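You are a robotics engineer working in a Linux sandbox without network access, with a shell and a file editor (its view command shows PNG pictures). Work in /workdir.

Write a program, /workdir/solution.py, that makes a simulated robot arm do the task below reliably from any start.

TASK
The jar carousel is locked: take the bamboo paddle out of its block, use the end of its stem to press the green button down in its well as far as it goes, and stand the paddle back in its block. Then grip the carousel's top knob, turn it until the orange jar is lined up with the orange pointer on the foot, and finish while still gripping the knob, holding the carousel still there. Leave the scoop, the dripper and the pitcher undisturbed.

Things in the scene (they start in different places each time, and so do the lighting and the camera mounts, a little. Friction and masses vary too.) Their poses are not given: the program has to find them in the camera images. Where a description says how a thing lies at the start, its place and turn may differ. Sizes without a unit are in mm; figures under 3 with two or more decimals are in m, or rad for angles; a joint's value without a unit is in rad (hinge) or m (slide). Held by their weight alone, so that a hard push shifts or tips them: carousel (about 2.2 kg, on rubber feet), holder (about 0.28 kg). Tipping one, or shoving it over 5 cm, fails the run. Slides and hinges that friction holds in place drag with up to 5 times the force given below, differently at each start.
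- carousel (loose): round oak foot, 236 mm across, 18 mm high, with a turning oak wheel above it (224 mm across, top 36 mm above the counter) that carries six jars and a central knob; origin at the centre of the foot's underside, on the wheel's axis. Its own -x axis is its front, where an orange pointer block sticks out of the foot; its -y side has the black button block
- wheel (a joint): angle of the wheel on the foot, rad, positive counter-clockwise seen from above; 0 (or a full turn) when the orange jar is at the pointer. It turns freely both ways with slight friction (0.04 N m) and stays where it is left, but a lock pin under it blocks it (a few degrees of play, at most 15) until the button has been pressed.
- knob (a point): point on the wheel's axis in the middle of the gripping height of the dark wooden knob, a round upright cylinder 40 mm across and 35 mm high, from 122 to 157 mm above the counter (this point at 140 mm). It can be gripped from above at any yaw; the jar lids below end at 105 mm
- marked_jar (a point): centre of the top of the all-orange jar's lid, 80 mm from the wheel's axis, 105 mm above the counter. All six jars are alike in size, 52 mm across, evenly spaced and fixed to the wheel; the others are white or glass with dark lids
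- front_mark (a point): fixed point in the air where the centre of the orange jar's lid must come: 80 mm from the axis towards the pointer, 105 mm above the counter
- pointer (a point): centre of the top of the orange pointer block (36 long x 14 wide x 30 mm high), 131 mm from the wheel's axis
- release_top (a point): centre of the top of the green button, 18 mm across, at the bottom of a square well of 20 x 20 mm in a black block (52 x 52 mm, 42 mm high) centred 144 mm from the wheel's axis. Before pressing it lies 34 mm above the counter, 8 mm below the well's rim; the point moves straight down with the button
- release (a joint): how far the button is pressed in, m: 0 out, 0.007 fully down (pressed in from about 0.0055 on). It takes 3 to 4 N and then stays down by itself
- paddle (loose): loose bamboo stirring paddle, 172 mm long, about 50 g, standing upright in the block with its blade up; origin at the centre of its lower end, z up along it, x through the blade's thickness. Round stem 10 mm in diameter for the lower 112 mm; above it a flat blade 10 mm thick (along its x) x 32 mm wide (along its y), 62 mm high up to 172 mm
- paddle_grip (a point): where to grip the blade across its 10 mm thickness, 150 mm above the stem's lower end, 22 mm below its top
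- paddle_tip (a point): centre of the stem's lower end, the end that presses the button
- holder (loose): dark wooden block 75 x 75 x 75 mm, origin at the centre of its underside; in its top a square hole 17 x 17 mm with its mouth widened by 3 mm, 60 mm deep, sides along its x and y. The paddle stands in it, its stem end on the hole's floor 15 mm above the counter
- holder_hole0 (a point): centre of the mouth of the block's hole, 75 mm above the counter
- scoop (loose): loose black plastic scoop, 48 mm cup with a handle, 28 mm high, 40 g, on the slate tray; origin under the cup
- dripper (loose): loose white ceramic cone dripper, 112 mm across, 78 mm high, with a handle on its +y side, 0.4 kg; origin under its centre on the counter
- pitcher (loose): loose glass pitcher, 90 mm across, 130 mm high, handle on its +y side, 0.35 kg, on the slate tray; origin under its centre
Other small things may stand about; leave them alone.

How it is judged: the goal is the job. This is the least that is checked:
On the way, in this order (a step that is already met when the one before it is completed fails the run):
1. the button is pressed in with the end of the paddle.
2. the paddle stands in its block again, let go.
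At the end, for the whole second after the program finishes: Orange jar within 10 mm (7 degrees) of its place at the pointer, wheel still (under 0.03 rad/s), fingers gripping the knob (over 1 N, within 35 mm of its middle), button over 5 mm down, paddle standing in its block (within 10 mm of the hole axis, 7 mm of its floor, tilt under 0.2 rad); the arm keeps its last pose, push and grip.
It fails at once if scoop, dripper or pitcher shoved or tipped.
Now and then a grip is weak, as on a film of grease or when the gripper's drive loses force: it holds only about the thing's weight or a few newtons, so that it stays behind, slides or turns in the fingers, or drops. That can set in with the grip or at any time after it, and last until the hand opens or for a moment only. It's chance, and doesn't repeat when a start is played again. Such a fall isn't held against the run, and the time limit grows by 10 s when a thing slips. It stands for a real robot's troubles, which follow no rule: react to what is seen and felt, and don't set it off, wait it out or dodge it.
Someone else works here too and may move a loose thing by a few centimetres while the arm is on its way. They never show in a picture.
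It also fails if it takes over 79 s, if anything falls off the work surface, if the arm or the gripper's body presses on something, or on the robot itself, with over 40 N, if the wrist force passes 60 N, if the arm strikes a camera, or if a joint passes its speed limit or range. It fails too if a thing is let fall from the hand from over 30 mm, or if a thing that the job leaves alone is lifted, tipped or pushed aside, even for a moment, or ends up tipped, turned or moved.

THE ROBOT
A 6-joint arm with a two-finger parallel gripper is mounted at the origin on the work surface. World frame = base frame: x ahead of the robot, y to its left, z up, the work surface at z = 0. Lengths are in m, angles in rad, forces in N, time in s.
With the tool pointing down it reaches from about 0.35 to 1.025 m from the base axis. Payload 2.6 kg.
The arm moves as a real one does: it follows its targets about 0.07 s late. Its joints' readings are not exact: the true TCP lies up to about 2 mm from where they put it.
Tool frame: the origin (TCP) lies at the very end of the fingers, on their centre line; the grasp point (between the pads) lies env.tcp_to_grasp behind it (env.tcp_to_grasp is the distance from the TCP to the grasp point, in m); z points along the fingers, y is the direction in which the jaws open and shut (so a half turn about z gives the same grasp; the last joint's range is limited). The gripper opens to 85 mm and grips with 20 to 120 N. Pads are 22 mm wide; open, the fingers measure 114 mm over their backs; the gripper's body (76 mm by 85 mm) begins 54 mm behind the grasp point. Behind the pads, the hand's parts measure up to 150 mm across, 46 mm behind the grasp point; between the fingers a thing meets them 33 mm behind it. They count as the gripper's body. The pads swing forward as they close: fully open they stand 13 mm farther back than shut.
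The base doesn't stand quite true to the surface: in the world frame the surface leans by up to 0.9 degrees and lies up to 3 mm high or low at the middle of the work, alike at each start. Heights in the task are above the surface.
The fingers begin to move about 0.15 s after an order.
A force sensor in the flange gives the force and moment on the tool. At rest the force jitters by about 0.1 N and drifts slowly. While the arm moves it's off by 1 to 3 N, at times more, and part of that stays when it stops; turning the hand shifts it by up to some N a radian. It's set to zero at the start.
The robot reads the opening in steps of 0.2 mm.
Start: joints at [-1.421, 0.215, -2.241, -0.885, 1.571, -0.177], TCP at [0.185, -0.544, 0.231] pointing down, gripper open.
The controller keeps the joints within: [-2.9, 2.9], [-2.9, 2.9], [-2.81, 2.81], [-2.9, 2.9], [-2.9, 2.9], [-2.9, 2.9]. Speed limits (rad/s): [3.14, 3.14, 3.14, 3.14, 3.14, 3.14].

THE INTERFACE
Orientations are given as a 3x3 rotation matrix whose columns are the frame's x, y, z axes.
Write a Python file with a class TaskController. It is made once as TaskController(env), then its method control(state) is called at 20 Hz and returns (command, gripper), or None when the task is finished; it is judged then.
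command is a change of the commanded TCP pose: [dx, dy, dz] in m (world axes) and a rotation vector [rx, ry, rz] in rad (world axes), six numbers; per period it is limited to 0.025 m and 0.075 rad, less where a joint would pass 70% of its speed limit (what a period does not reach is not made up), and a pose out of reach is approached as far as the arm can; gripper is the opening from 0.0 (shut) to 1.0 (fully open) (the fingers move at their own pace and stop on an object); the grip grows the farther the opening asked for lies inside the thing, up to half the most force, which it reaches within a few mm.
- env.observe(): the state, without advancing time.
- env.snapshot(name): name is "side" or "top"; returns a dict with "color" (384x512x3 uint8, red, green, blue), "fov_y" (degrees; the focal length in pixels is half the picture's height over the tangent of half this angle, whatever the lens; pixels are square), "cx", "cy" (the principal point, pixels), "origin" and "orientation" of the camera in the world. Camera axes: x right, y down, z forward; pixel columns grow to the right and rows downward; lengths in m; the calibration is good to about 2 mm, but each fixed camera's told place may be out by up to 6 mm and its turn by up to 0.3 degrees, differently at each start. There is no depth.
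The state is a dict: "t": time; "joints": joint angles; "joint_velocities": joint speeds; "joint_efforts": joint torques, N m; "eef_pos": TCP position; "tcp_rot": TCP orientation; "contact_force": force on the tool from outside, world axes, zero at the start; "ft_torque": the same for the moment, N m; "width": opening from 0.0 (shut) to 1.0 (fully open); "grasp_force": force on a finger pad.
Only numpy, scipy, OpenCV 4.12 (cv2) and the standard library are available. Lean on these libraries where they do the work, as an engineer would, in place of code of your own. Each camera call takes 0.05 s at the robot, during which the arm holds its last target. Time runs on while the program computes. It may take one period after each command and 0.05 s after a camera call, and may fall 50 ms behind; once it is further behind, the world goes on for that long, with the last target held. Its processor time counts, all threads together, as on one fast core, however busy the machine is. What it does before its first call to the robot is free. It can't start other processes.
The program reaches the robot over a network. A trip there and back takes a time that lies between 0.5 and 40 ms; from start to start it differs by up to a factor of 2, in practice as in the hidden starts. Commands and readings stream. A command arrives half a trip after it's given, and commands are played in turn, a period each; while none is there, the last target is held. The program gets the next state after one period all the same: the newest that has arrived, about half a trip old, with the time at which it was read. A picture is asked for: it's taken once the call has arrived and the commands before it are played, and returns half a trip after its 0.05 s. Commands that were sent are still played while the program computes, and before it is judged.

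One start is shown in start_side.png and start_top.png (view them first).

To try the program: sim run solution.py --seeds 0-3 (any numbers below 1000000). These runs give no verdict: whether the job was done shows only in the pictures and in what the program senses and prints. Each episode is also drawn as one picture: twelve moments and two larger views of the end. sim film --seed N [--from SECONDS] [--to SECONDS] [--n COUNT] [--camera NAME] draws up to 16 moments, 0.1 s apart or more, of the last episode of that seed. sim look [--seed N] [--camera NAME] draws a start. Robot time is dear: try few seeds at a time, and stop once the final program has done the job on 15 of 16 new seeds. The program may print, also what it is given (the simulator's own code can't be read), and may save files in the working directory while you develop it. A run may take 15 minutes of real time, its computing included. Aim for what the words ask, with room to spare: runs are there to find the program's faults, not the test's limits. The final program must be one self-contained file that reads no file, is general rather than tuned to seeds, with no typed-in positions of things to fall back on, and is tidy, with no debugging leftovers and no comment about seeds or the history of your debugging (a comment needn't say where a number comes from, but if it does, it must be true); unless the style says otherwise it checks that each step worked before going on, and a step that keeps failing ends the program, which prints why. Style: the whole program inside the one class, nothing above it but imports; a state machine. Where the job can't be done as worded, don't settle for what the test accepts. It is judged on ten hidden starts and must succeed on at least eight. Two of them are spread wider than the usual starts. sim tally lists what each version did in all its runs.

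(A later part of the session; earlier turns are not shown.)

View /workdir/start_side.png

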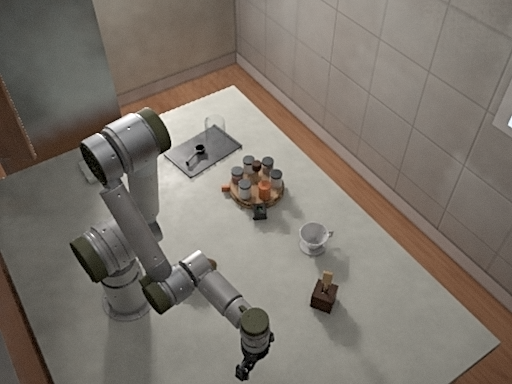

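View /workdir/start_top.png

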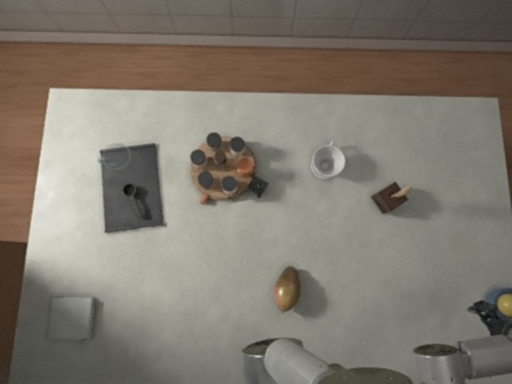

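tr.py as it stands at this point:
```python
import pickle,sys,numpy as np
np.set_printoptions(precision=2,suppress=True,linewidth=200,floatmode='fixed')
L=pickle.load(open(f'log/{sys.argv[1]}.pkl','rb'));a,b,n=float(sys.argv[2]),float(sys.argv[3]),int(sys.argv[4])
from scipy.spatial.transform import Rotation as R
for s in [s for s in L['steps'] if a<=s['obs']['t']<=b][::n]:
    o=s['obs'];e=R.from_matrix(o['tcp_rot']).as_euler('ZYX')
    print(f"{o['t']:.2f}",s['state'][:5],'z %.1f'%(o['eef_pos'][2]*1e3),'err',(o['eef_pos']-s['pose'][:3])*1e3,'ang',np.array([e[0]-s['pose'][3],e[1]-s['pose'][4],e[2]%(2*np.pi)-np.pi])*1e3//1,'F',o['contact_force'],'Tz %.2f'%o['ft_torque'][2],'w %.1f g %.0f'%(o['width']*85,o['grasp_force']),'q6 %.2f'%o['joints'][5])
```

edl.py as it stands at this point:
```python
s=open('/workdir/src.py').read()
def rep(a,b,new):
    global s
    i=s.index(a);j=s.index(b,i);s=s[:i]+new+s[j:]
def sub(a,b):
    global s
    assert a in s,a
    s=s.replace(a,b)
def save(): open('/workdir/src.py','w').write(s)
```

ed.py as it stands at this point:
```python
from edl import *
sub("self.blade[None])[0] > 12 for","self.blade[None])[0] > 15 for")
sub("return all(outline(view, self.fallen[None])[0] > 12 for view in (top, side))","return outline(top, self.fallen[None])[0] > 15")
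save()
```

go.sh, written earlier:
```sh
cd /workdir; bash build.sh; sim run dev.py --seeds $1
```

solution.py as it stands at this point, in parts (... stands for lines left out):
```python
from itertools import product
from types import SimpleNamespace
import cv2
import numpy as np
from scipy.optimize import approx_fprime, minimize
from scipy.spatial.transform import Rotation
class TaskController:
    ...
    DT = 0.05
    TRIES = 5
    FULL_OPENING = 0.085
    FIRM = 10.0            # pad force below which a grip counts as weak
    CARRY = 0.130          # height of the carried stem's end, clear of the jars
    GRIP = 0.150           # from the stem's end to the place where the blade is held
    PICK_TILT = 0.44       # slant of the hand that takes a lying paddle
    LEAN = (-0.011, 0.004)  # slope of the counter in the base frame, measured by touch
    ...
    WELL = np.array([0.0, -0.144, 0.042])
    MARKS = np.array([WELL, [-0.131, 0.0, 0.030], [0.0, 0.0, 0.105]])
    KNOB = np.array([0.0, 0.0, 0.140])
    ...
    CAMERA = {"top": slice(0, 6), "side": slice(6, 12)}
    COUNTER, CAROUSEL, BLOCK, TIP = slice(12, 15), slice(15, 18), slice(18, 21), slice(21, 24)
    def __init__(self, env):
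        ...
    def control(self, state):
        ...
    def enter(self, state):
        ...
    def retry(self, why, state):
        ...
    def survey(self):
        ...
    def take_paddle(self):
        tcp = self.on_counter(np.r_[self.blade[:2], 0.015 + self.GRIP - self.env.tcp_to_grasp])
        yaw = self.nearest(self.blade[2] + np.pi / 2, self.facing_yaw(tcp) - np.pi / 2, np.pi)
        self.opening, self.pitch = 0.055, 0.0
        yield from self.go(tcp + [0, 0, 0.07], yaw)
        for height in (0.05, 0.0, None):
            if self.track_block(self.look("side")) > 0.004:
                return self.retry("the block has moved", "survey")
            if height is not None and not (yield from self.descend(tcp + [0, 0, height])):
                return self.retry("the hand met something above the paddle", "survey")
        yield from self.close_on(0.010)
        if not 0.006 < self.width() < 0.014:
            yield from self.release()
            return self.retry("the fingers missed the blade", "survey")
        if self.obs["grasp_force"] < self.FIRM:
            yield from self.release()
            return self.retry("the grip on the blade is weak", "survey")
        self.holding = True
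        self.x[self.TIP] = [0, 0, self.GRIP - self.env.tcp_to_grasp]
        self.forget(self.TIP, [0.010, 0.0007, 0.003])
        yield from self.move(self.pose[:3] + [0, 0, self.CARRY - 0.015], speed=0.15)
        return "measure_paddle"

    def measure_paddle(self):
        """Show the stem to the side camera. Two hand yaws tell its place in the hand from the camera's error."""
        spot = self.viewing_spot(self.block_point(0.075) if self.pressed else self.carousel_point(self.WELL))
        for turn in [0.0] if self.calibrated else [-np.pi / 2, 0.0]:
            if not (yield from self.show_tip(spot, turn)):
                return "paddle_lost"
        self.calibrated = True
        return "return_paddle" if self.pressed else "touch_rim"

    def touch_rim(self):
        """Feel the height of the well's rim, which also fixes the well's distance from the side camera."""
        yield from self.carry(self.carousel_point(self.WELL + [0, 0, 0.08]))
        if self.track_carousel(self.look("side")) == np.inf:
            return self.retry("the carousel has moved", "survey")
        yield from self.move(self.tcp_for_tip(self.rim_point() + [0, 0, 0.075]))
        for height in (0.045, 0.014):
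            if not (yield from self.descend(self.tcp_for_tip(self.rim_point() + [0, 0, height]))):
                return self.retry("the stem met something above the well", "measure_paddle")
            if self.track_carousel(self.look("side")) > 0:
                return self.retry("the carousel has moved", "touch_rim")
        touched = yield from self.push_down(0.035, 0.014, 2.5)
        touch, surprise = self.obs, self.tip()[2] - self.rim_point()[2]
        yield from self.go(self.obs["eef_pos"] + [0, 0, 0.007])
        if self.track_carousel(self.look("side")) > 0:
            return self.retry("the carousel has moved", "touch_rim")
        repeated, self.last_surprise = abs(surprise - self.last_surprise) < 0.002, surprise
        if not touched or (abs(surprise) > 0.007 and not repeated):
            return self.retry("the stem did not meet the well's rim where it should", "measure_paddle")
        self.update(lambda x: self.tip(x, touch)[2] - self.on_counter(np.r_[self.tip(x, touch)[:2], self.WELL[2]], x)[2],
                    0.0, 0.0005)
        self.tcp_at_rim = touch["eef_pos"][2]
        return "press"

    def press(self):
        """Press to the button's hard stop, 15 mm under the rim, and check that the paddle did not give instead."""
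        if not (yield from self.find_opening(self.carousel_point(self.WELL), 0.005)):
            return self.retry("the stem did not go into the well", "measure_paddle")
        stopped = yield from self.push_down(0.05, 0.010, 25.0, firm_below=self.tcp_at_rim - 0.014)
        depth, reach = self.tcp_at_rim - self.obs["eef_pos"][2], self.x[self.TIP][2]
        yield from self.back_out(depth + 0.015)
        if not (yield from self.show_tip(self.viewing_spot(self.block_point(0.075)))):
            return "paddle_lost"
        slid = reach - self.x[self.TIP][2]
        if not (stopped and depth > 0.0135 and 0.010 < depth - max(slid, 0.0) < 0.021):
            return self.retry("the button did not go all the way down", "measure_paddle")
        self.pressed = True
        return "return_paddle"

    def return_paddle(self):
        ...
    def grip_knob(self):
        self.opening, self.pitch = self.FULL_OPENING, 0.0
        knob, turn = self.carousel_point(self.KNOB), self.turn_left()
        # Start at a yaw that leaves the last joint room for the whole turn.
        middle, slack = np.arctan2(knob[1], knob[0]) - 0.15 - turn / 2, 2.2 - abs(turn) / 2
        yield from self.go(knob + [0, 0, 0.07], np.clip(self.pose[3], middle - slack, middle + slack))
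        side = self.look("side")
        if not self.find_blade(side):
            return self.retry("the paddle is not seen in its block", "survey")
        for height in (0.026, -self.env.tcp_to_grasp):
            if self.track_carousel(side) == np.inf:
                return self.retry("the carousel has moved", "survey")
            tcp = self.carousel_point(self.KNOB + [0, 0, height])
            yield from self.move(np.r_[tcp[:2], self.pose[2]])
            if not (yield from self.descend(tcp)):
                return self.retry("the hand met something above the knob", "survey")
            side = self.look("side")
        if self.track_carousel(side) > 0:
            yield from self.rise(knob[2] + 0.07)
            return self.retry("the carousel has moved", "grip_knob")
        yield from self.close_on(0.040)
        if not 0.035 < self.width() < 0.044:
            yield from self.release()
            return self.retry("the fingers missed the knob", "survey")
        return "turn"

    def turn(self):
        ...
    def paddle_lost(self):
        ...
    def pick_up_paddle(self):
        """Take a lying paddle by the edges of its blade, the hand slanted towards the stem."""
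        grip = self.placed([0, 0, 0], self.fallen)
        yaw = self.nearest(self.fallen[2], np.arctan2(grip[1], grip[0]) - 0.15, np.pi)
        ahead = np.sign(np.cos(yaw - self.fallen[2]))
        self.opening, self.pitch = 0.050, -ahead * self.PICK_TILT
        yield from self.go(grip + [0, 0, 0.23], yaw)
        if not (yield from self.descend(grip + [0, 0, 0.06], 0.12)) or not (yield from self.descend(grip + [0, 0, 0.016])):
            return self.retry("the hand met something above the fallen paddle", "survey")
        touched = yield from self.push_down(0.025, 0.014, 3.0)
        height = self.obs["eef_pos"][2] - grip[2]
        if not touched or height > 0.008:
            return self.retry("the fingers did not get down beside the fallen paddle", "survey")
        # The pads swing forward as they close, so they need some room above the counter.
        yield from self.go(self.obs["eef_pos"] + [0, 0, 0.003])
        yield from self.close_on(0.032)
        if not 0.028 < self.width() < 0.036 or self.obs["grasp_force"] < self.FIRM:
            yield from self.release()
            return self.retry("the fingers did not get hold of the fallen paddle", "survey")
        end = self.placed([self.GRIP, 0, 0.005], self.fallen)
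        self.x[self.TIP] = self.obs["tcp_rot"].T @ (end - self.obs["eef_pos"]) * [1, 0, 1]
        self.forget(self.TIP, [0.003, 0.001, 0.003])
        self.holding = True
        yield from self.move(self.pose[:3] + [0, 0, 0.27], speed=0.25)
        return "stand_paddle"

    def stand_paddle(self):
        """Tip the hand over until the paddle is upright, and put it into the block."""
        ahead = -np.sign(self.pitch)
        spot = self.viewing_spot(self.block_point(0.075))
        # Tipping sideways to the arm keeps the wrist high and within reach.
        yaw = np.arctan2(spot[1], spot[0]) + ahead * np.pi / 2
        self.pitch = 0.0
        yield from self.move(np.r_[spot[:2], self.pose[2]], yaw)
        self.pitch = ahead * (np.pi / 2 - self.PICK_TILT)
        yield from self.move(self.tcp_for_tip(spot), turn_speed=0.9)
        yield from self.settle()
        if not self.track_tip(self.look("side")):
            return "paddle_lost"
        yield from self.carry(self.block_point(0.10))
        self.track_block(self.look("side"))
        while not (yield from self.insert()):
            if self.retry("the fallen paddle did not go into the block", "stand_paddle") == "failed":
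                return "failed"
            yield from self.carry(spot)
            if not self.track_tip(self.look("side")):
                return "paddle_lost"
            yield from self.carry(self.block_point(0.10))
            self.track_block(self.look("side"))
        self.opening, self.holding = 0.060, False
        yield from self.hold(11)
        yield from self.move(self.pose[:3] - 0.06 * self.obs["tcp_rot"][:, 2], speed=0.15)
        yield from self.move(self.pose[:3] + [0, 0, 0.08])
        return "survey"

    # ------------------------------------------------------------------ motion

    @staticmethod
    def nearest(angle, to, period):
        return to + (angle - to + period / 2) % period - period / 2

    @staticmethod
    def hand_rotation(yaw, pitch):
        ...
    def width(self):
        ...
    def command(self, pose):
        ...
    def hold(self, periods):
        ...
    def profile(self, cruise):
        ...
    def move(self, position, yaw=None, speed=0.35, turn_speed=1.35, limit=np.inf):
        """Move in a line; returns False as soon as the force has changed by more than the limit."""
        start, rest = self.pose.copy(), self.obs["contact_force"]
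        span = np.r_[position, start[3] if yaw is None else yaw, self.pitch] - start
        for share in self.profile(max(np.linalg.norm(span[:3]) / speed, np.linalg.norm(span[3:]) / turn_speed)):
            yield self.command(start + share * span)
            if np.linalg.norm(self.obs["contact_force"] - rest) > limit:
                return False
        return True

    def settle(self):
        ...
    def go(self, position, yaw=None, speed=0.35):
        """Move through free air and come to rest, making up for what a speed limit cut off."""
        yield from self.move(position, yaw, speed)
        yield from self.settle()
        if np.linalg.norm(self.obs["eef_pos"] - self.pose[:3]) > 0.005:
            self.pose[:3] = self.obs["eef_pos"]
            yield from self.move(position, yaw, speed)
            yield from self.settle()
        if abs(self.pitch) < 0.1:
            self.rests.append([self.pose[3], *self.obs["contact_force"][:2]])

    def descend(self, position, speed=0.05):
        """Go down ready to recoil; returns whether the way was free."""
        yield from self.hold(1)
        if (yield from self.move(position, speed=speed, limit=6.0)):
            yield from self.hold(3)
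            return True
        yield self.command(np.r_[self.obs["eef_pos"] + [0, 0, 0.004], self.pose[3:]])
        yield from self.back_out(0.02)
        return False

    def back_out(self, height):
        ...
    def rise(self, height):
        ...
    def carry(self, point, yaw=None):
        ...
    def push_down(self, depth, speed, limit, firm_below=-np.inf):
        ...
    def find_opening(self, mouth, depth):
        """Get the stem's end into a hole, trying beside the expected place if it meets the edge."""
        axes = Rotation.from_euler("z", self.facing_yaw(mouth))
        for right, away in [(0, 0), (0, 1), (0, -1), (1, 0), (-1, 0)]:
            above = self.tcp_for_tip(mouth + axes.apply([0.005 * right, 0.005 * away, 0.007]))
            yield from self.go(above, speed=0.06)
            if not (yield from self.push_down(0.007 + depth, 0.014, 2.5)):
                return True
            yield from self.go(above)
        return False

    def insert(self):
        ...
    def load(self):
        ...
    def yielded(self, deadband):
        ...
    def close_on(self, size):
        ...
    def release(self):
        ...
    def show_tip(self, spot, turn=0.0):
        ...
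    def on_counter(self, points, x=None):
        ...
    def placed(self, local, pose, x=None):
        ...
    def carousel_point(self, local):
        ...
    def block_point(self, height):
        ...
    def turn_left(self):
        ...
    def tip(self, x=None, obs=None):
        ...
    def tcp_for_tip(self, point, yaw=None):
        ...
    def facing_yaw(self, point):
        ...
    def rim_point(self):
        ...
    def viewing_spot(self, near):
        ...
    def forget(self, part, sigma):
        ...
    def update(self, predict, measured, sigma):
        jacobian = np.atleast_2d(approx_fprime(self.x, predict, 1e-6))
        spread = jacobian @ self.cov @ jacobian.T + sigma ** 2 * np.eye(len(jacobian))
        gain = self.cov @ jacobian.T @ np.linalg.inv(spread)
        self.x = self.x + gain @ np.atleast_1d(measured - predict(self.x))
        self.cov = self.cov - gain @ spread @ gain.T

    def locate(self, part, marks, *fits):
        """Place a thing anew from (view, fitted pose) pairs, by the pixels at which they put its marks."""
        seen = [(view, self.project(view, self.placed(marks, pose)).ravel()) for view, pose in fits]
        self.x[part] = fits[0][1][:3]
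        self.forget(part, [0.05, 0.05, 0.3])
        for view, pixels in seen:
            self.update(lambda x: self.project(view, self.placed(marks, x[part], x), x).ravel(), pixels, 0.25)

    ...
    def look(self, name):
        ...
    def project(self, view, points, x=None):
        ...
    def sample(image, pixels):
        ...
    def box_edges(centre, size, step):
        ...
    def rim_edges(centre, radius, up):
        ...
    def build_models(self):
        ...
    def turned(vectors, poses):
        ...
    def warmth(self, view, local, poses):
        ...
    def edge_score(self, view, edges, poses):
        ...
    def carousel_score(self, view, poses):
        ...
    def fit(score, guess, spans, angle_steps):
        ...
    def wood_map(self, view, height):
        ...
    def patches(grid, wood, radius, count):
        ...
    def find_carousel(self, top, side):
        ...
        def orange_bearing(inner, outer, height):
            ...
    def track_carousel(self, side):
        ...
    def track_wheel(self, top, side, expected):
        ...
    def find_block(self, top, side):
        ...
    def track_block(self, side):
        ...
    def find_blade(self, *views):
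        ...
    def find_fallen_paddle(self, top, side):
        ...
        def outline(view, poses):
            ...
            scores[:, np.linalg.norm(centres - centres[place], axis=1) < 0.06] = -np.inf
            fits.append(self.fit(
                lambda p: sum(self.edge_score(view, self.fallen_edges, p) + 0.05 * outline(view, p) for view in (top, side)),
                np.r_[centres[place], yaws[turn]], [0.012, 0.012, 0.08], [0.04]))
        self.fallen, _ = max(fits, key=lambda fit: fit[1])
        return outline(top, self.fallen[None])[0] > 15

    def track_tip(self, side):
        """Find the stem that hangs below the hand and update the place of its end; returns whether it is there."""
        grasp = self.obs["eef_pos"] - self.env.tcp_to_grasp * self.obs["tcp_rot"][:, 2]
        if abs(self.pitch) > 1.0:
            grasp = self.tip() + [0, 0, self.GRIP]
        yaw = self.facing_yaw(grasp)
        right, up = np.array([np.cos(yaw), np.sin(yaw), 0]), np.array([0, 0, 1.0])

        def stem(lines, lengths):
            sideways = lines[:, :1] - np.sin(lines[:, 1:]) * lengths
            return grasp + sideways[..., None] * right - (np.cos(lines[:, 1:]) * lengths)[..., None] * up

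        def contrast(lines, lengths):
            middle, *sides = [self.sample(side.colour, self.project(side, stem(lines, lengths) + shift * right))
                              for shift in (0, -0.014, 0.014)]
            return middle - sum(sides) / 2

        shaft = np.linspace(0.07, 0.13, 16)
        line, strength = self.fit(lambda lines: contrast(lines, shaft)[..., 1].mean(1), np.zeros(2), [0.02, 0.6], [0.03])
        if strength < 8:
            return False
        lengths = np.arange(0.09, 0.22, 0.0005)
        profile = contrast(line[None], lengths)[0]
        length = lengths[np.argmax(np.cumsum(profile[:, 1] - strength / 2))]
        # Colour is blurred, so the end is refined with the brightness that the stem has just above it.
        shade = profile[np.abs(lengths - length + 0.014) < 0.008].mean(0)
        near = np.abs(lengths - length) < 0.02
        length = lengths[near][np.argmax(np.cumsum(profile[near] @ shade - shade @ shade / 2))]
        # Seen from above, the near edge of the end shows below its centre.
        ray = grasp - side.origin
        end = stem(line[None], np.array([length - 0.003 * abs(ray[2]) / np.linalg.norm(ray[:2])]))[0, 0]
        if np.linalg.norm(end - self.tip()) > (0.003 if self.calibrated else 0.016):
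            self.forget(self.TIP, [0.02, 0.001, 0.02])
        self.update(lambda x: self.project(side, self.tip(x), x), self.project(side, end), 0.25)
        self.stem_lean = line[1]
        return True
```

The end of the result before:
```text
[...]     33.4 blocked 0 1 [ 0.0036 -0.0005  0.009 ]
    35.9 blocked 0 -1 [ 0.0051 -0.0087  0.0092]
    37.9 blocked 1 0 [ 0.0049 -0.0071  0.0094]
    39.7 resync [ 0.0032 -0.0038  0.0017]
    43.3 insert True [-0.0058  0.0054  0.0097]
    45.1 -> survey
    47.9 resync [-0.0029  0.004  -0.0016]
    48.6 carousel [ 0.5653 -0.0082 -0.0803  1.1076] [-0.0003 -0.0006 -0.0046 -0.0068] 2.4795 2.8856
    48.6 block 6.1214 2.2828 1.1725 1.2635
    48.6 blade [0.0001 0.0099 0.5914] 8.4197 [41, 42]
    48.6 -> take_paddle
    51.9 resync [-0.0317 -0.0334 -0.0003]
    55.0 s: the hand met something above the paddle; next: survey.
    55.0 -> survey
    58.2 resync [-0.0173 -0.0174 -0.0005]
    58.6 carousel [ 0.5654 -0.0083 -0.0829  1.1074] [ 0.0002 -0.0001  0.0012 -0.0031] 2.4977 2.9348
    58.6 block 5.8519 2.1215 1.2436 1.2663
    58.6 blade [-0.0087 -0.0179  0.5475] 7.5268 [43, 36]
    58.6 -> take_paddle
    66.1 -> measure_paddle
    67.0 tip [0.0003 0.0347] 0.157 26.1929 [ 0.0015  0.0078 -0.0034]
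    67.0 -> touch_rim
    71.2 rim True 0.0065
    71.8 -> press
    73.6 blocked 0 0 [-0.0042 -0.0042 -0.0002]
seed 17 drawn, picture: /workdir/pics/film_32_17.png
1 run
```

```bash
cd /workdir; sim film --seed 17 --from 21 --to 57 --n 16; python tr.py 379532 28 56 8 | cut -c1-150; python - <<'E'
import pickle,numpy as np
np.set_printoptions(precision=2,suppress=True)
L=pickle.load(open('/workdir/log/379532.pkl','rb'))
for s in L['steps'][::12]:
    if 17<s['obs']['t']<52: print(round(s['obs']['t'],1),s['obs']['joints'],s['pose'])
E
```

```text
picture: /workdir/pics/part_0_17.png
28.03 stand z 276.9 err [-0.53 -0.22  0.34] ang [   0.00 -119.00   -2.00] F [-1.25 -4.90  0.35] Tz -0.21 w 29.7 g 59 q6 -1.53
28.43 stand z 278.1 err [-0.27 -0.28  0.21] ang [  -3.00 -120.00   -3.00] F [-1.50 -4.20  2.07] Tz -0.22 w 29.7 g 59 q6 -1.36
28.83 stand z 278.3 err [ 0.12  0.05 -0.07] ang [ -2.00 -10.00  -2.00] F [-0.84 -4.63  2.67] Tz -0.22 w 29.7 g 59 q6 -1.17
29.30 stand z 268.6 err [ 20.27 -29.72  10.12] ang [3.00 4.00 3.00] F [-0.72 -4.71  3.13] Tz -0.19 w 29.7 g 59 q6 -1.11
29.70 stand z 244.2 err [ 1.95 -0.91  0.52] ang [4.00 2.00 1.00] F [-1.49 -3.97  3.23] Tz -0.29 w 29.7 g 59 q6 -0.97
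30.17 stand z 241.8 err [0.08 0.66 8.48] ang [-3.00 -1.00 -5.00] F [-0.78 -4.28  3.82] Tz -0.22 w 29.7 g 59 q6 -0.96
30.57 stand z 227.9 err [ 1.47 -0.31  2.21] ang [-5.00  2.00 -9.00] F [-2.04 -3.08 14.23] Tz -0.50 w 29.7 g 60 q6 -0.97
30.97 stand z 227.9 err [ 1.72 -0.38  2.26] ang [ -7.00   1.00 -12.00] F [-2.33 -3.47 13.96] Tz -0.51 w 29.7 g 60 q6 -0.97
31.37 stand z 227.9 err [ 1.85 -0.40  4.36] ang [ -8.00   1.00 -13.00] F [-3.38 -3.33 14.35] Tz -0.62 w 29.7 g 60 q6 -0.97
31.77 stand z 227.6 err [ 2.50 -0.87  1.95] ang [-11.00   2.00 -17.00] F [-4.38 -2.44 21.78] Tz -0.96 w 29.7 g 60 q6 -0.97
32.17 stand z 227.6 err [ 2.21 -1.26  1.95] ang [-11.00   2.00 -17.00] F [-4.65 -2.29 22.13] Tz -0.97 w 29.7 g 60 q6 -0.97
32.57 stand z 227.6 err [ 0.25 -2.87  1.95] ang [-12.00   6.00 -17.00] F [-3.57 -3.00 19.91] Tz -0.81 w 29.7 g 60 q6 -0.95
32.97 stand z 227.6 err [ 0.21 -2.89  1.96] ang [-13.00   6.00 -17.00] F [-3.93 -3.49 19.92] Tz -0.78 w 29.7 g 60 q6 -0.95
33.37 stand z 227.6 err [ 0.24 -2.91  4.77] ang [-13.00   6.00 -17.00] F [-3.41 -3.04 20.78] Tz -0.82 w 29.7 g 60 q6 -0.95
33.77 stand z 227.4 err [ 0.72 -3.25  1.72] ang [-11.00   8.00 -16.00] F [-4.45 -2.64 26.06] Tz -1.01 w 29.7 g 60 q6 -0.95
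34.17 stand z 227.4 err [ 0.97 -2.91  1.72] ang [-11.00   8.00 -16.00] F [-4.31 -2.04 26.37] Tz -1.01 w 29.7 g 60 q6 -0.95
34.57 stand z 227.4 err [4.56 0.96 1.74] ang [-10.00   7.00 -18.00] F [-4.80 -0.88 27.92] Tz -1.14 w 29.7 g 60 q6 -0.97
34.97 stand z 227.3 err [ 3.44 -0.74  1.66] ang [-10.00   7.00 -18.00] F [-4.41 -0.46 28.13] Tz -1.12 w 29.7 g 60 q6 -0.98
35.37 stand z 227.3 err [ 3.44 -0.73  2.35] ang [-10.00   7.00 -18.00] F [-4.77 -0.74 28.63] Tz -1.14 w 29.7 g 60 q6 -0.98
35.77 stand z 227.7 err [ 5.15 -1.43  8.35] ang [-35.00   4.00 -46.00] F [-1.77 -3.01 26.52] Tz -0.48 w 29.7 g 60 q6 -0.98
36.17 stand z 227.9 err [ 3.70 -1.19  2.24] ang [-28.00   7.00 -39.00] F [ 1.59 -5.12 18.77] Tz 0.29 w 29.7 g 60 q6 -0.97
36.57 stand z 227.9 err [ 3.68 -1.18  2.23] ang [-28.00   7.00 -39.00] F [ 1.68 -5.05 19.08] Tz 0.31 w 29.7 g 60 q6 -0.97
36.97 stand z 228.0 err [-0.69 -2.27  2.40] ang [-19.00   4.00 -23.00] F [-2.36 -3.61 14.41] Tz -0.33 w 29.7 g 60 q6 -0.97
37.37 stand z 228.0 err [ 0.06 -2.47  2.38] ang [-17.00   4.00 -21.00] F [-2.19 -3.14 15.67] Tz -0.48 w 29.7 g 60 q6 -0.97
37.77 stand z 228.0 err [ 0.06 -2.47  3.77] ang [-17.00   4.00 -21.00] F [-2.24 -3.39 15.55] Tz -0.47 w 29.7 g 60 q6 -0.97
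38.17 stand z 227.8 err [ 0.76 -2.97  2.18] ang [-14.00   7.00 -20.00] F [-3.45 -1.57 23.94] Tz -0.78 w 29.7 g 60 q6 -0.97
38.57 stand z 227.8 err [ 0.75 -2.98  2.18] ang [-15.00   7.00 -20.00] F [-3.51 -2.02 24.28] Tz -0.79 w 29.7 g 60 q6 -0.97
38.97 stand z 227.9 err [ 6.22 -6.01  2.27] ang [-27.00   6.00 -32.00] F [ 0.63 -5.44 15.27] Tz 0.17 w 29.7 g 60 q6 -0.96
39.37 stand z 227.4 err [ 3.25 -3.82  1.76] ang [-26.00   5.00 -30.00] F [ 1.19 -5.76 13.71] Tz 0.17 w 29.7 g 60 q6 -0.96
39.77 stand z 227.4 err [ 1.61 -1.89  0.86] ang [-26.00   5.00 -30.00] F [ 1.40 -5.20 13.92] Tz 0.17 w 29.7 g 60 q6 -0.96
40.17 stand z 222.7 err [-3.47  3.30 -2.94] ang [-1.00 -1.00  1.00] F [-0.64 -4.51  2.65] Tz -0.15 w 29.7 g 60 q6 -0.95
40.57 stand z 223.7 err [-3.36  3.96 -1.95] ang [ 0.00 -1.00  0.00] F [-0.94 -5.59  3.08] Tz -0.14 w 29.7 g 60 q6 -0.95
40.97 stand z 223.6 err [-3.50  4.03  2.18] ang [-1.00 -1.00 -1.00] F [-1.05 -4.86  3.16] Tz -0.14 w 29.7 g 60 q6 -0.95
41.37 stand z 216.2 err [-3.29  3.96  0.37] ang [-1.00 -1.00 -1.00] F [-0.86 -4.56  3.45] Tz -0.09 w 29.7 g 60 q6 -0.95
41.77 stand z 210.3 err [-3.24  3.94  0.03] ang [ 0.00 -1.00  0.00] F [-0.52 -4.94  3.45] Tz -0.09 w 29.7 g 60 q6 -0.95
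42.17 stand z 206.8 err [-3.36  3.99 -0.04] ang [ 1.00 -1.00  1.00] F [-0.62 -4.53  3.40] Tz -0.12 w 29.7 g 60 q6 -0.95
42.57 stand z 194.1 err [-3.25  3.96  3.26] ang [ 0.00 -1.00  0.00] F [-0.80 -4.30  3.08] Tz -0.11 w 29.7 g 60 q6 -0.95
42.97 stand z 178.2 err [-3.21  3.94  3.36] ang [ 0.00 -1.00  0.00] F [-0.80 -5.26  3.11] Tz -0.11 w 29.7 g 60 q6 -0.95
43.37 stand z 168.3 err [-2.08  3.25 -0.00] ang [-4.00  2.00 -7.00] F [-3.60 -2.81 15.74] Tz -0.72 w 29.7 g 60 q6 -0.95
43.77 stand z 166.3 err [-3.29  3.95 -2.03] ang [0.00 0.00 0.00] F [-1.23 -4.38  3.59] Tz -0.22 w 59.9 g 0 q6 -0.95
44.17 stand z 166.3 err [-15.94  -8.82 -14.77] ang [23.00  4.00 26.00] F [-0.43 -5.64  3.31] Tz -0.21 w 59.9 g 0 q6 -0.92
44.57 stand z 186.6 err [-6.68  2.60 -9.59] ang [16.00  3.00 15.00] F [-0.95 -3.60  3.42] Tz -0.21 w 59.9 g 0 q6 -0.82
44.97 stand z 239.3 err [ -4.60   4.38 -27.67] ang [9.00 1.00 9.00] F [-0.31 -3.90  4.14] Tz -0.22 w 59.9 g 0 q6 -0.81
45.37 surve z 268.4 err [11.16 24.71 -2.05] ang [128.00  58.00  11.00] F [-0.88 -4.01  2.52] Tz -0.23 w 59.9 g 0 q6 -0.80
45.77 surve z 260.8 err [16.61 30.78 -0.40] ang [169.00  84.00  11.00] F [-1.98 -3.17  3.07] Tz -0.17 w 59.9 g 0 q6 -0.75
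46.17 surve z 253.8 err [18.58 29.31  1.76] ang [161.00  82.00   2.00] F [-0.84 -1.67  2.98] Tz -0.11 w 59.9 g 0 q6 -0.69
46.57 surve z 244.7 err [18.55 29.00  1.88] ang [160.00  82.00   0.00] F [-2.83 -0.82  2.56] Tz -0.04 w 59.9 g 0 q6 -0.58
46.97 surve z 239.8 err [18.79 27.64  6.21] ang [158.00  74.00  -5.00] F [-1.46 -1.30 -0.27] Tz -0.02 w 59.9 g 0 q6 -0.38
47.37 surve z 231.6 err [-2.31  4.35  1.45] ang [ 8.00  2.00 -3.00] F [-0.25 -0.40 -0.37] Tz -0.01 w 59.9 g 0 q6 -0.19
47.77 surve z 229.0 err [-2.67  3.97 -1.11] ang [ 1.00 -1.00 -1.00] F [0.51 0.08 0.14] Tz -0.00 w 59.9 g 0 q6 -0.18
48.17 surve z 229.2 err [-2.59  0.18 -0.98] ang [-4.00 -2.00 -1.00] F [-0.19 -0.17  0.88] Tz -0.01 w 59.9 g 0 q6 -0.18
48.57 take_ z 229.6 err [-1.87 -1.24 -0.46] ang [ 8.00 -1.00  0.00] F [0.37 0.50 0.55] Tz 0.00 w 59.9 g 0 q6 -0.18
49.46 take_ z 226.3 err [-19.22 -23.39  -1.59] ang [170.00   7.00  -1.00] F [ 1.30  0.93 -0.66] Tz -0.01 w 55.0 g 0 q6 0.10
49.86 take_ z 224.1 err [-18.56 -23.10  -0.82] ang [174.00   4.00  -5.00] F [ 2.74 -0.65  0.79] Tz -0.03 w 55.0 g 0 q6 0.75
50.26 take_ z 221.5 err [-18.34 -23.10  -0.40] ang [174.00   0.00  -6.00] F [ 2.26 -2.03  0.45] Tz -0.07 w 55.0 g 0 q6 1.44
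50.66 take_ z 219.3 err [-18.12 -23.08   0.38] ang [174.00  -3.00  -4.00] F [ 4.17 -3.25  0.45] Tz -0.12 w 55.0 g 0 q6 2.13
51.06 take_ z 216.5 err [-14.41 -14.32   0.30] ang [6408.00   -4.00   -2.00] F [ 4.89 -3.01 -0.37] Tz -0.20 w 55.0 g 0 q6 2.83
51.46 take_ z 215.1 err [-31.27 -33.32  -0.81] ang [6347.00    4.00  -28.00] F [ 3.09 -4.03  0.32] Tz -0.17 w 55.0 g 0 q6 2.90
51.86 take_ z 215.6 err [-1.76 -1.86 -0.02] ang [6346.00    6.00  -28.00] F [ 2.92 -3.77  0.34] Tz -0.17 w 55.0 g 0 q6 2.90
52.26 take_ z 217.1 err [-21.02 -20.59   1.24] ang [6373.00   12.00  -41.00] F [ 3.81 -3.53  0.78] Tz -0.19 w 55.0 g 0 q6 2.90
52.66 take_ z 216.5 err [-17.49 -18.84   0.63] ang [6380.00   12.00  -43.00] F [ 2.24 -4.36  0.38] Tz -0.17 w 55.0 g 0 q6 2.90
53.12 take_ z 215.4 err [-17.55 -18.56   3.15] ang [6380.00    9.00  -43.00] F [ 3.00 -4.02  0.83] Tz -0.18 w 55.0 g 0 q6 2.90
53.52 take_ z 200.2 err [-17.49 -18.70   3.29] ang [6380.00    8.00  -44.00] F [ 2.57 -4.35  0.83] Tz -0.19 w 55.0 g 0 q6 2.90
53.98 take_ z 195.9 err [-17.48 -18.64   1.02] ang [6380.00   10.00  -43.00] F [ 3.09 -4.00  0.60] Tz -0.18 w 55.0 g 0 q6 2.90
54.38 take_ z 185.6 err [-17.55 -18.60   6.43] ang [6380.00   10.00  -43.00] F [ 3.32 -3.63  0.19] Tz -0.18 w 55.0 g 0 q6 2.90
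54.78 take_ z 185.7 err [-17.90 -12.93 -11.84] ang [6380.00    3.00  -50.00] F [ 2.43 -4.65 -1.13] Tz -0.18 w 55.0 g 0 q6 2.85
55.18 surve z 205.2 err [-17.78 -15.84 -15.39] ang [6380.00    4.00  -46.00] F [ 3.73 -4.11 -0.81] Tz -0.18 w 55.0 g 0 q6 2.85
55.58 surve z 229.3 err [-6.44 -4.55 -0.82] ang [6281.00    9.00  -45.00] F [ 3.39 -2.54 -0.63] Tz -0.17 w 55.0 g 0 q6 2.80
55.98 surve z 228.9 err [ 0.67  3.91 -1.27] ang [6205.00    9.00  -45.00] F [ 4.21 -1.36  0.83] Tz -0.15 w 55.0 g 0 q6 2.22
17.2 [-1.27  0.25 -2.36 -1.19  1.7  -0.74] [ 0.32 -0.49  0.23 -0.35 -0.24]
17.8 [-1.15  0.3  -2.29 -1.1   1.95 -1.38] [ 0.43 -0.44  0.23  0.36 -0.43]
18.4 [-1.12  0.31 -2.23 -0.99  2.01 -1.53] [ 0.44 -0.44  0.22  0.42 -0.44]
19.0 [-1.12  0.46 -2.27 -1.17  2.01 -1.53] [ 0.44 -0.44  0.15  0.42 -0.44]
19.6 [-1.12  0.66 -2.28 -1.38  2.01 -1.53] [ 0.44 -0.44  0.08  0.42 -0.44]
20.2 [-1.12  0.77 -2.27 -1.49  2.01 -1.53] [ 0.44 -0.44  0.06  0.42 -0.44]
20.8 [-1.12  0.83 -2.26 -1.53  2.01 -1.53] [ 0.44 -0.44  0.03  0.42 -0.44]
21.4 [-1.12  0.9  -2.25 -1.59  2.01 -1.53] [ 0.44 -0.44  0.01  0.42 -0.44]
22.0 [-1.12  0.91 -2.24 -1.6   2.01 -1.53] [ 0.44 -0.44  0.01  0.42 -0.44]
22.6 [-1.12  0.93 -2.24 -1.62  2.01 -1.53] [ 0.44 -0.44  0.    0.42 -0.44]
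23.2 [-1.12  0.94 -2.23 -1.62  2.01 -1.53] [ 0.44 -0.44  0.    0.42 -0.44]
23.8 [-1.12  0.93 -2.24 -1.61  2.01 -1.53] [ 0.44 -0.44  0.    0.42 -0.44]
24.4 [-1.12  0.93 -2.24 -1.61  2.01 -1.53] [ 0.44 -0.44  0.    0.42 -0.44]
25.0 [-1.12  0.93 -2.24 -1.61  2.01 -1.53] [ 0.44 -0.44  0.01  0.42 -0.44]
25.6 [-1.12  0.63 -2.28 -1.36  2.01 -1.53] [ 0.44 -0.44  0.14  0.42 -0.44]
26.2 [-1.12  0.25 -2.22 -0.91  2.01 -1.53] [ 0.44 -0.44  0.27  0.42 -0.44]
26.8 [-0.97  0.19 -2.13 -0.73  1.84 -1.62] [ 0.49 -0.37  0.27  0.79 -0.16]
27.4 [-0.72  0.2  -2.1  -0.73  1.54 -1.73] [ 0.52 -0.33  0.27  1.01  0.09]
28.0 [-0.55  0.26 -2.1  -0.78  1.08 -1.55] [ 0.52 -0.33  0.28  1.01  0.61]
28.6 [-0.4   0.36 -2.04 -0.58  0.58 -1.27] [ 0.52 -0.33  0.28  1.01  1.09]
29.2 [-0.37  0.37 -2.02 -0.43  0.48 -1.13] [ 0.49 -0.29  0.26  1.01  1.13]
29.9 [-0.28  0.29 -2.15 -0.33  0.52 -0.96] [ 0.46 -0.24  0.24  1.01  1.13]
30.5 [-0.28  0.32 -2.17 -0.38  0.52 -0.97] [ 0.46 -0.24  0.23  1.01  1.13]
31.1 [-0.28  0.32 -2.17 -0.38  0.52 -0.97] [ 0.46 -0.24  0.23  1.01  1.13]
31.7 [-0.28  0.32 -2.17 -0.39  0.51 -0.97] [ 0.46 -0.24  0.23  1.01  1.13]
32.3 [-0.28  0.32 -2.17 -0.39  0.51 -0.96] [ 0.46 -0.24  0.23  1.01  1.13]
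32.9 [-0.27  0.32 -2.16 -0.37  0.51 -0.95] [ 0.46 -0.24  0.23  1.01  1.13]
33.5 [-0.27  0.33 -2.16 -0.37  0.51 -0.95] [ 0.46 -0.24  0.23  1.01  1.13]
34.1 [-0.27  0.33 -2.16 -0.37  0.51 -0.95] [ 0.46 -0.24  0.23  1.01  1.13]
34.7 [-0.28  0.33 -2.18 -0.41  0.51 -0.98] [ 0.46 -0.24  0.23  1.01  1.13]
35.3 [-0.28  0.33 -2.18 -0.41  0.51 -0.98] [ 0.46 -0.24  0.23  1.01  1.13]
35.9 [-0.28  0.33 -2.18 -0.43  0.5  -0.98] [ 0.46 -0.24  0.22  1.01  1.13]
36.5 [-0.28  0.33 -2.18 -0.42  0.5  -0.97] [ 0.46 -0.24  0.23  1.01  1.13]
37.1 [-0.28  0.33 -2.16 -0.39  0.51 -0.97] [ 0.46 -0.24  0.23  1.01  1.13]
37.7 [-0.28  0.33 -2.16 -0.39  0.51 -0.97] [ 0.46 -0.24  0.22  1.01  1.13]
38.3 [-0.28  0.33 -2.16 -0.39  0.51 -0.97] [ 0.46 -0.24  0.23  1.01  1.13]
38.9 [-0.28  0.33 -2.17 -0.39  0.51 -0.96] [ 0.46 -0.24  0.23  1.01  1.13]
39.5 [-0.28  0.32 -2.18 -0.39  0.51 -0.96] [ 0.45 -0.24  0.23  1.01  1.13]
40.1 [-0.27  0.31 -2.19 -0.38  0.52 -0.95] [ 0.45 -0.24  0.23  1.01  1.13]
40.7 [-0.27  0.31 -2.19 -0.37  0.52 -0.95] [ 0.45 -0.24  0.22  1.01  1.13]
41.3 [-0.27  0.33 -2.19 -0.4   0.52 -0.95] [ 0.45 -0.24  0.22  1.01  1.13]
41.9 [-0.27  0.35 -2.2  -0.42  0.52 -0.95] [ 0.45 -0.24  0.21  1.01  1.13]
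42.5 [-0.27  0.38 -2.21 -0.46  0.52 -0.95] [ 0.45 -0.24  0.19  1.01  1.13]
43.1 [-0.27  0.43 -2.22 -0.53  0.52 -0.95] [ 0.45 -0.24  0.17  1.01  1.13]
43.7 [-0.27  0.45 -2.23 -0.55  0.52 -0.95] [ 0.45 -0.24  0.17  1.01  1.13]
44.3 [-0.22  0.42 -2.15 -0.37  0.55 -0.87] [ 0.48 -0.2   0.19  1.01  1.13]
44.9 [-0.18  0.33 -2.05 -0.13  0.58 -0.81] [ 0.48 -0.19  0.26  1.01  1.13]
45.5 [-0.28  0.24 -1.98  0.01  0.7  -0.79] [ 0.44 -0.25  0.27  0.65  0.95]
46.1 [-0.72  0.17 -2.   -0.09  1.09 -0.7 ] [ 0.34 -0.36  0.25 -0.06  0.6 ]
46.7 [-1.15  0.13 -2.12 -0.4   1.41 -0.52] [ 0.25 -0.47  0.24 -0.77  0.24]
47.3 [-1.42  0.2  -2.25 -0.87  1.57 -0.2 ] [ 0.18 -0.54  0.23 -1.24  0.  ]
47.9 [-1.42  0.21 -2.26 -0.9   1.57 -0.18] [ 0.18 -0.54  0.23 -1.24  0.  ]
48.5 [-1.42  0.22 -2.25 -0.89  1.57 -0.18] [ 0.18 -0.54  0.23 -1.24  0.  ]
49.6 [-1.32  0.17 -2.32 -0.91  1.57  0.34] [ 0.25 -0.47  0.23 -1.83  0.  ]
50.2 [-1.1   0.1  -2.43 -0.95  1.57  1.35] [ 0.33 -0.37  0.22 -2.62  0.  ]
50.8 [-0.84  0.09 -2.45 -0.97  1.57  2.4 ] [ 0.42 -0.27  0.22 -3.41  0.  ]
51.4 [-0.78  0.1  -2.46 -0.99  1.6   2.9 ] [ 0.45 -0.23  0.22 -3.74  0.  ]
```

View /workdir/pics/part_0_17.png

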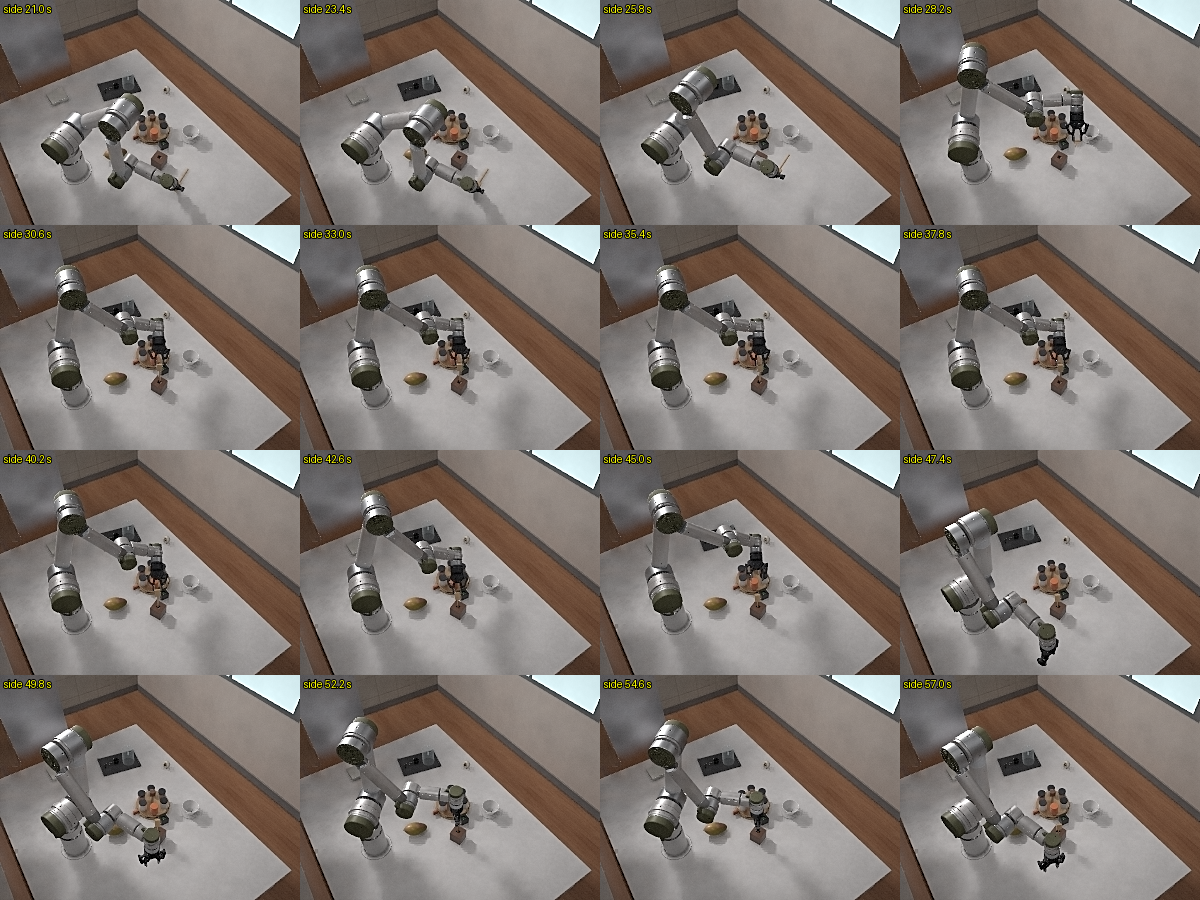

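```bash
cd /workdir; cat > ed.py <<'E'
from edl import *
sub("self.nearest(self.blade[2] + np.pi / 2, self.facing_yaw(tcp) - np.pi / 2, np.pi)","self.nearest(self.blade[2] + np.pi / 2, np.arctan2(tcp[1], tcp[0]) - 0.9, np.pi)")
sub("self.pose[:3]) > 0.005:\n            self.note('resync'","self.pose[:3]) > 0.008:\n            self.note('resync'")
rep("        self.update(lambda x: self.tip(x, touch)","        self.tcp_at_rim","        self.tip_touched(touch, self.WELL[2])\n")
sub('''    def locate(self''','''    def tip_touched(self, obs, height):
        """Take in that the stem's end was at this height above the counter when obs was read."""
        def gap(x):
            tip = self.tip(x, obs)
            return tip[2] - self.on_counter(np.r_[tip[:2], height], x)[2]

        self.update(gap, 0.0, 0.0005)

    def locate(self''')
rep("        self.forget(self.TIP, [0.003, 0.001, 0.003])","    # ------------------------------------------------------------------ motion",'''        self.holding = True
        yield from self.move(self.pose[:3] + [0, 0, 0.27], speed=0.3)
        # Tip the hand over until the paddle is upright; sideways to the arm, the wrist stays high and within reach.
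        spot = self.viewing_spot(self.block_point(0.075))
        self.pitch = 0.0
        yield from self.move(np.r_[spot[:2], self.pose[2]], np.arctan2(spot[1], spot[0]) + ahead * np.pi / 2)
        self.pitch = ahead * (np.pi / 2 - self.PICK_TILT)
        yield from self.move(self.tcp_for_tip(spot), turn_speed=0.9)
        return "stand_paddle"

    def stand_paddle(self):
        """Put a picked-up paddle into the block, after a look and a touch have told where its end is."""
        yield from self.carry(self.viewing_spot(self.block_point(0.075)))
        if not self.track_tip(self.look("side"), self.tip() + [0, 0, self.GRIP]):
            return "paddle_lost"
        self.forget(self.TIP, [0.01] * 3)
        self.tip_seen()
        yaw = self.facing_yaw(self.block_point(0.0))
        beside = self.block_point(0.075) + 0.024 * np.array([np.cos(yaw), np.sin(yaw), 0])
        yield from self.carry(beside + [0, 0, 0.035])
        self.track_block(self.look("side"))
        if (yield from self.descend(self.tcp_for_tip(beside + [0, 0, 0.014]))) and (yield from self.push_down(0.03, 0.014, 2.5)):
            self.note('top', self.tip() - beside) #DEV
            self.tip_touched(self.obs, 0.075)
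            yield from self.go(self.obs["eef_pos"] + [0, 0, 0.008])
            if (yield from self.insert()):
                self.opening, self.holding = 0.060, False
                yield from self.hold(9)
                yield from self.move(self.pose[:3] - 0.06 * self.obs["tcp_rot"][:, 2], speed=0.2)
                yield from self.move(self.pose[:3] + [0, 0, 0.08])
                return "survey"
        return self.retry("the picked-up paddle did not go into the block", "stand_paddle")

''')
sub('''        if not self.track_tip(self.look("side"), self.tip() + [0, 0, self.GRIP]):
            return "paddle_lost"
        self.forget(self.TIP, [0.01] * 3)
        self.tip_seen()
''','''        side = self.look("side")
        end, _ = self.find_stem(side, self.tip() + [0, 0, self.GRIP])
        if end is None:
            return "paddle_lost"
        self.forget(self.TIP, [0.01] * 3)
        self.tip_seen(side, end)
''')
sub('''    def tip_touched(''','''    def tip_seen(self, view, end):
        self.update(lambda x: self.project(view, self.tip(x), x), self.project(view, end), 0.25)

    def tip_touched(''')
rep("    def track_tip(","        yaw = self.facing_yaw(grasp)",'''    def find_stem(self, side, grasp):
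        """The end and the sideways lean of the stem that hangs below a point; (None, None) if there is none."""
''')
sub("            self.note('no tip', strength) #DEV\n            return False","            self.note('no tip', strength) #DEV\n            return None, None")
rep("        if np.linalg.norm(end - self.tip())","        return True\n" ,"        return end, line[1]\n@@")
s=s  # noqa
sub("@@        return True\n","")
rep('''            if not self.track_tip(self.look("side")):
                return False''',"        return True",'''            side = self.look("side")
            end, lean = self.find_stem(side, self.obs["eef_pos"] - self.env.tcp_to_grasp * self.obs["tcp_rot"][:, 2])
            if end is None:
                return False
            if np.linalg.norm(end - self.tip()) > (0.003 if self.calibrated else 0.016):
                self.forget(self.TIP, [0.02, 0.001, 0.02])
            self.tip_seen(side, end)
            if turn or abs(lean) < 0.05:
                break
            self.pitch = np.clip(self.pitch - lean, -0.5, 0.5)
''')
rep('''            yield from self.go(above, speed=0.06)''',"        return False\n\n    def insert",'''            yield from self.go(np.r_[above[:2], max(above[2], self.pose[2])], speed=0.06)
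            if self.pose[2] > above[2] + 0.004 and not (yield from self.descend(above)):
                return False
            if not (yield from self.push_down(self.pose[2] - above[2] + 0.007 + depth, 0.014, 2.5)):
                return True
            self.note('blocked', right, away, self.tip() - mouth) #DEV
            yield from self.go(self.obs["eef_pos"] + [0, 0, 0.007])
''')
sub("self.descend(grip + [0, 0, 0.06], 0.12)) or not (yield from self.descend(grip + [0, 0, 0.016])):","self.descend(grip + [0, 0, 0.06], 0.15)) or not (yield from self.descend(grip + [0, 0, 0.012])):")
sub("if not 0.028 < self.width() < 0.036 or","if not 0.025 < self.width() < 0.036 or")
save()
E
python ed.py; grep -n "track_tip\|stem_lean" src.py; bash go.sh 17-18 | grep -v "track "
```

```text
seed 17: ran (20.62 s, 3.43 s of it while the program computed)
  peaks (forces smoothed over 0.04 s; joint_speed as a share of its limit): {'wrist_N': 1.96, 'joint_speed': 0.49}
  printed:
    0.0 -> survey
    0.0 carousel [ 0.5597 -0.0007 -0.0834  1.1056] [ 0.0031 -0.0077 -0.0009 -0.0076] 2.4757 2.9107
    0.0 block 6.1068 2.0548 1.2965 1.4082
    0.0 blade [-0.0009 -0.     -0.3079] 7.9493 [36, 42]
    0.0 -> take_paddle
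    7.8 -> measure_paddle
    8.9 tip [-0.0048  0.009 ] 0.1565 24.7183 [-0.0047  0.0041 -0.0028]
    10.7 tip [0.0053 0.0084] 0.148 26.3947 [ 0.002  -0.0015  0.0058]
    10.7 -> touch_rim
    FORCED DROP at [ 0.5545 -0.2729  0.1213]
    13.2 -> paddle_lost
    13.7 s: the paddle is not in the hand; next: survey.
    13.7 -> survey
    15.6 carousel [ 0.5652 -0.0086 -0.0818  1.1099] [ 0.0004  0.0001 -0.0039 -0.0033] 2.4928 2.914
    15.6 block 6.4302 2.1562 1.18 1.2418
    15.6 blade [-0.0168 -0.0056  1.2575] 3.6943 [13, 0]
    15.6 fallen [(array([ 0.4231, -0.323 , -0.1305]), np.float64(4.631929163239805)), (array([ 0.5509, -0.3398,  3.0553]), np.float64(4.169313226090572)), (array([ 0.4156, -0.3214, -3.2149]), np.float64(1.836340478844964))] [13.90353775024414, 26.43699836730957]
    15.6 s: the paddle is neither in its block nor lying free on the counter; next: survey.
    15.6 -> survey
    15.6 carousel [ 0.5653 -0.0085 -0.0803  1.1098] [-0.0003 -0.0004 -0.0011 -0.0121] 2.4998 2.9088
    15.6 block 6.4124 2.0291 1.1702 1.2842
    15.6 blade [-0.0169 -0.0058  1.245 ] 3.6327 [13, -1]
    15.6 fallen [(array([ 0.5505, -0.3406,  3.0468]), np.float64(4.174055013236533)), (array([ 0.4231, -0.3235, -0.1265]), np.float64(4.615789739552779)), (array([ 0.4494, -0.3368, -0.0163]), np.float64(3.104593119199853))] [13.890045166015625, 26.62023162841797]
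    15.6 s: the paddle is neither in its block nor lying free on the counter; next: survey.
    15.6 -> survey
    15.6 carousel [ 0.5654 -0.0084 -0.0805  1.1102] [-0.0002 -0.0003  0.0022 -0.009 ] 2.4907 2.9146
    15.6 block 6.4419 2.1751 1.1699 1.2987
    15.6 blade [-0.0164 -0.0054  1.2421] 3.6694 [13, -2]
    15.6 fallen [(array([ 0.5505, -0.3398,  3.0535]), np.float64(4.155725519221616)), (array([ 0.4231, -0.3237, -0.1245]), np.float64(4.577407558236794)), (array([ 0.423 , -0.3245, -0.1206]), np.float64(4.5631106798229935))] [13.972358703613281, 26.366477966308594]
    15.6 s: the paddle is neither in its block nor lying free on the counter; next: survey.
    15.6 -> survey
    15.6 carousel [ 0.5653 -0.0086 -0.0787  1.1096] [ 0.0004  0.0003 -0.0042 -0.0045] 2.5007 2.9132
    15.6 block 6.4168 2.2079 1.2093 1.234
    15.6 blade [-0.0169 -0.0057  1.2274] 3.68 [13, -2]
    15.6 fallen [(array([ 0.5501, -0.3416,  3.0364]), np.float64(4.154420299486944)), (array([ 0.4234, -0.3237, -0.1255]), np.float64(4.612094749616727)), (array([ 0.4643, -0.3381, -0.0071]), np.float64(2.8512981246972937))] [13.996818542480469, 26.26284408569336]
    15.6 s: the paddle is neither in its block nor lying free on the counter; next: survey.
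    15.6 -> survey
    15.6 carousel [ 0.5655 -0.0086 -0.0798  1.1077] [-0.0004  0.     -0.0008 -0.0089] 2.4938 2.8937
    15.6 block 6.4003 2.1674 1.1996 1.2299
    15.6 blade [-0.0171 -0.0051  1.2207] 3.6057 [14, -2]
    15.6 fallen [(array([ 0.5501, -0.3416,  3.0368]), np.float64(4.154016277572062)), (array([ 0.4231, -0.3237, -0.1253]), np.float64(4.568263319284599)), (array([ 0.4653, -0.3388, -0.0004]), np.float64(2.8975090886721437))] [14.127666473388672, 26.580961227416992]
    Giving up after 5 tries: the paddle is neither in its block nor lying free on the counter.
    15.6 -> failed
    log 379532 plane [-0.0007 -0.0114  0.004 ] cams [ 0.0018  0.0025 -0.0025  0.0034 -0.0047 -0.      0.0004  0.0013  0.0014 -0.0007 -0.0005  0.0004]
seed 18: stopped at 79.00 s: out of time (79.0 s, 1.52 s of it while the program computed)
  peaks (forces smoothed over 0.04 s; joint_speed as a share of its limit): {'wrist_N': 13.36, 'joint_speed': 0.6}; upsets: ['carousel was moved 35 mm at 62.1 s']
  printed:
    0.0 -> survey
    0.0 carousel [ 0.6258  0.0134 -0.7295  1.8196] [ 0.0007  0.008   0.0016 -0.0032] 2.2215 2.5947
    0.0 block 4.7984 2.5677 1.4278 1.4303
    0.0 blade [-0.0004 -0.0004  0.3205] 7.5181 [26, 29]
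    0.0 -> take_paddle
    8.1 -> measure_paddle
    9.9 tip [-0.0034  0.0065] 0.153 20.175 [-0.0042  0.0023  0.0009]
    11.6 tip [0.0057 0.0062] 0.1465 19.2353 [ 0.0049 -0.0025  0.0073]
    11.6 -> touch_rim
    FORCED DROP at [ 0.5337 -0.2185  0.1222]
    15.0 -> paddle_lost
    15.5 s: the paddle is not in the hand; next: survey.
    15.5 -> survey
    17.4 carousel [ 0.6279  0.0095 -0.7249  1.8211] [-0.0004  0.0001 -0.002  -0.0063] 2.2456 2.5533
    17.4 block 5.1024 2.2309 1.4961 1.4655
    17.4 blade [ 0.003   0.0119 -0.7691] 2.99 [12, 1]
    17.4 fallen [(array([ 0.3878, -0.2824,  0.0952]), np.float64(6.180550354924279)), (array([ 0.5169, -0.2692, -2.9921]), np.float64(3.664919882602412)), (array([ 0.4023, -0.2814, -3.1417]), np.float64(3.904586076556524))] [25.028066635131836, 27.630258560180664]
    17.4 -> pick_up_paddle
    24.1 counter True 0.0018
    26.0 picked 0.0297 59.1212 [-0.0002 -0.0004  0.0052]
    30.1 -> stand_paddle
    30.4 tip [-0.0008  0.0353] 0.1545 20.3583 [-0.0039  0.0047 -0.0006]
    33.5 top [ 0.0001 -0.0005  0.0002]
    38.8 insert True [ 0.0009 -0.0006 -0.    ]
    40.5 -> survey
    43.2 carousel [ 0.6278  0.0092 -0.7319  1.82  ] [-0.0005  0.      0.0038  0.0016] 2.239 2.5475
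    43.2 block 4.675 2.2793 0.8771 1.6094
    43.2 blade [0.0035 0.0027 0.7073] 7.8194 [31, 25]
    43.2 -> take_paddle
    51.4 -> measure_paddle
    53.1 tip [0.0028 0.0302] 0.15 21.3688 [-0.0018  0.0009  0.0039]
    53.1 -> touch_rim
    58.3 rim True 0.0038
    58.9 -> press
    68.4 tip [0.0029 0.0424] 0.1535 18.5919 [-0.0009  0.0007 -0.0002]
    68.4 depth 0.0426 -0.0002
    68.4 s: the button did not go all the way down; next: measure_paddle.
    68.4 -> measure_paddle
    70.5 tip [0.0027 0.0264] 0.152 20.1124 [ 0.0006 -0.0006  0.0015]
    70.5 -> touch_rim
    76.0 rim True -0.0
    76.6 -> press
seed 17 drawn, picture: /workdir/pics/film_34_17.png
seed 18 drawn, picture: /workdir/pics/film_34_18.png
2 run
```

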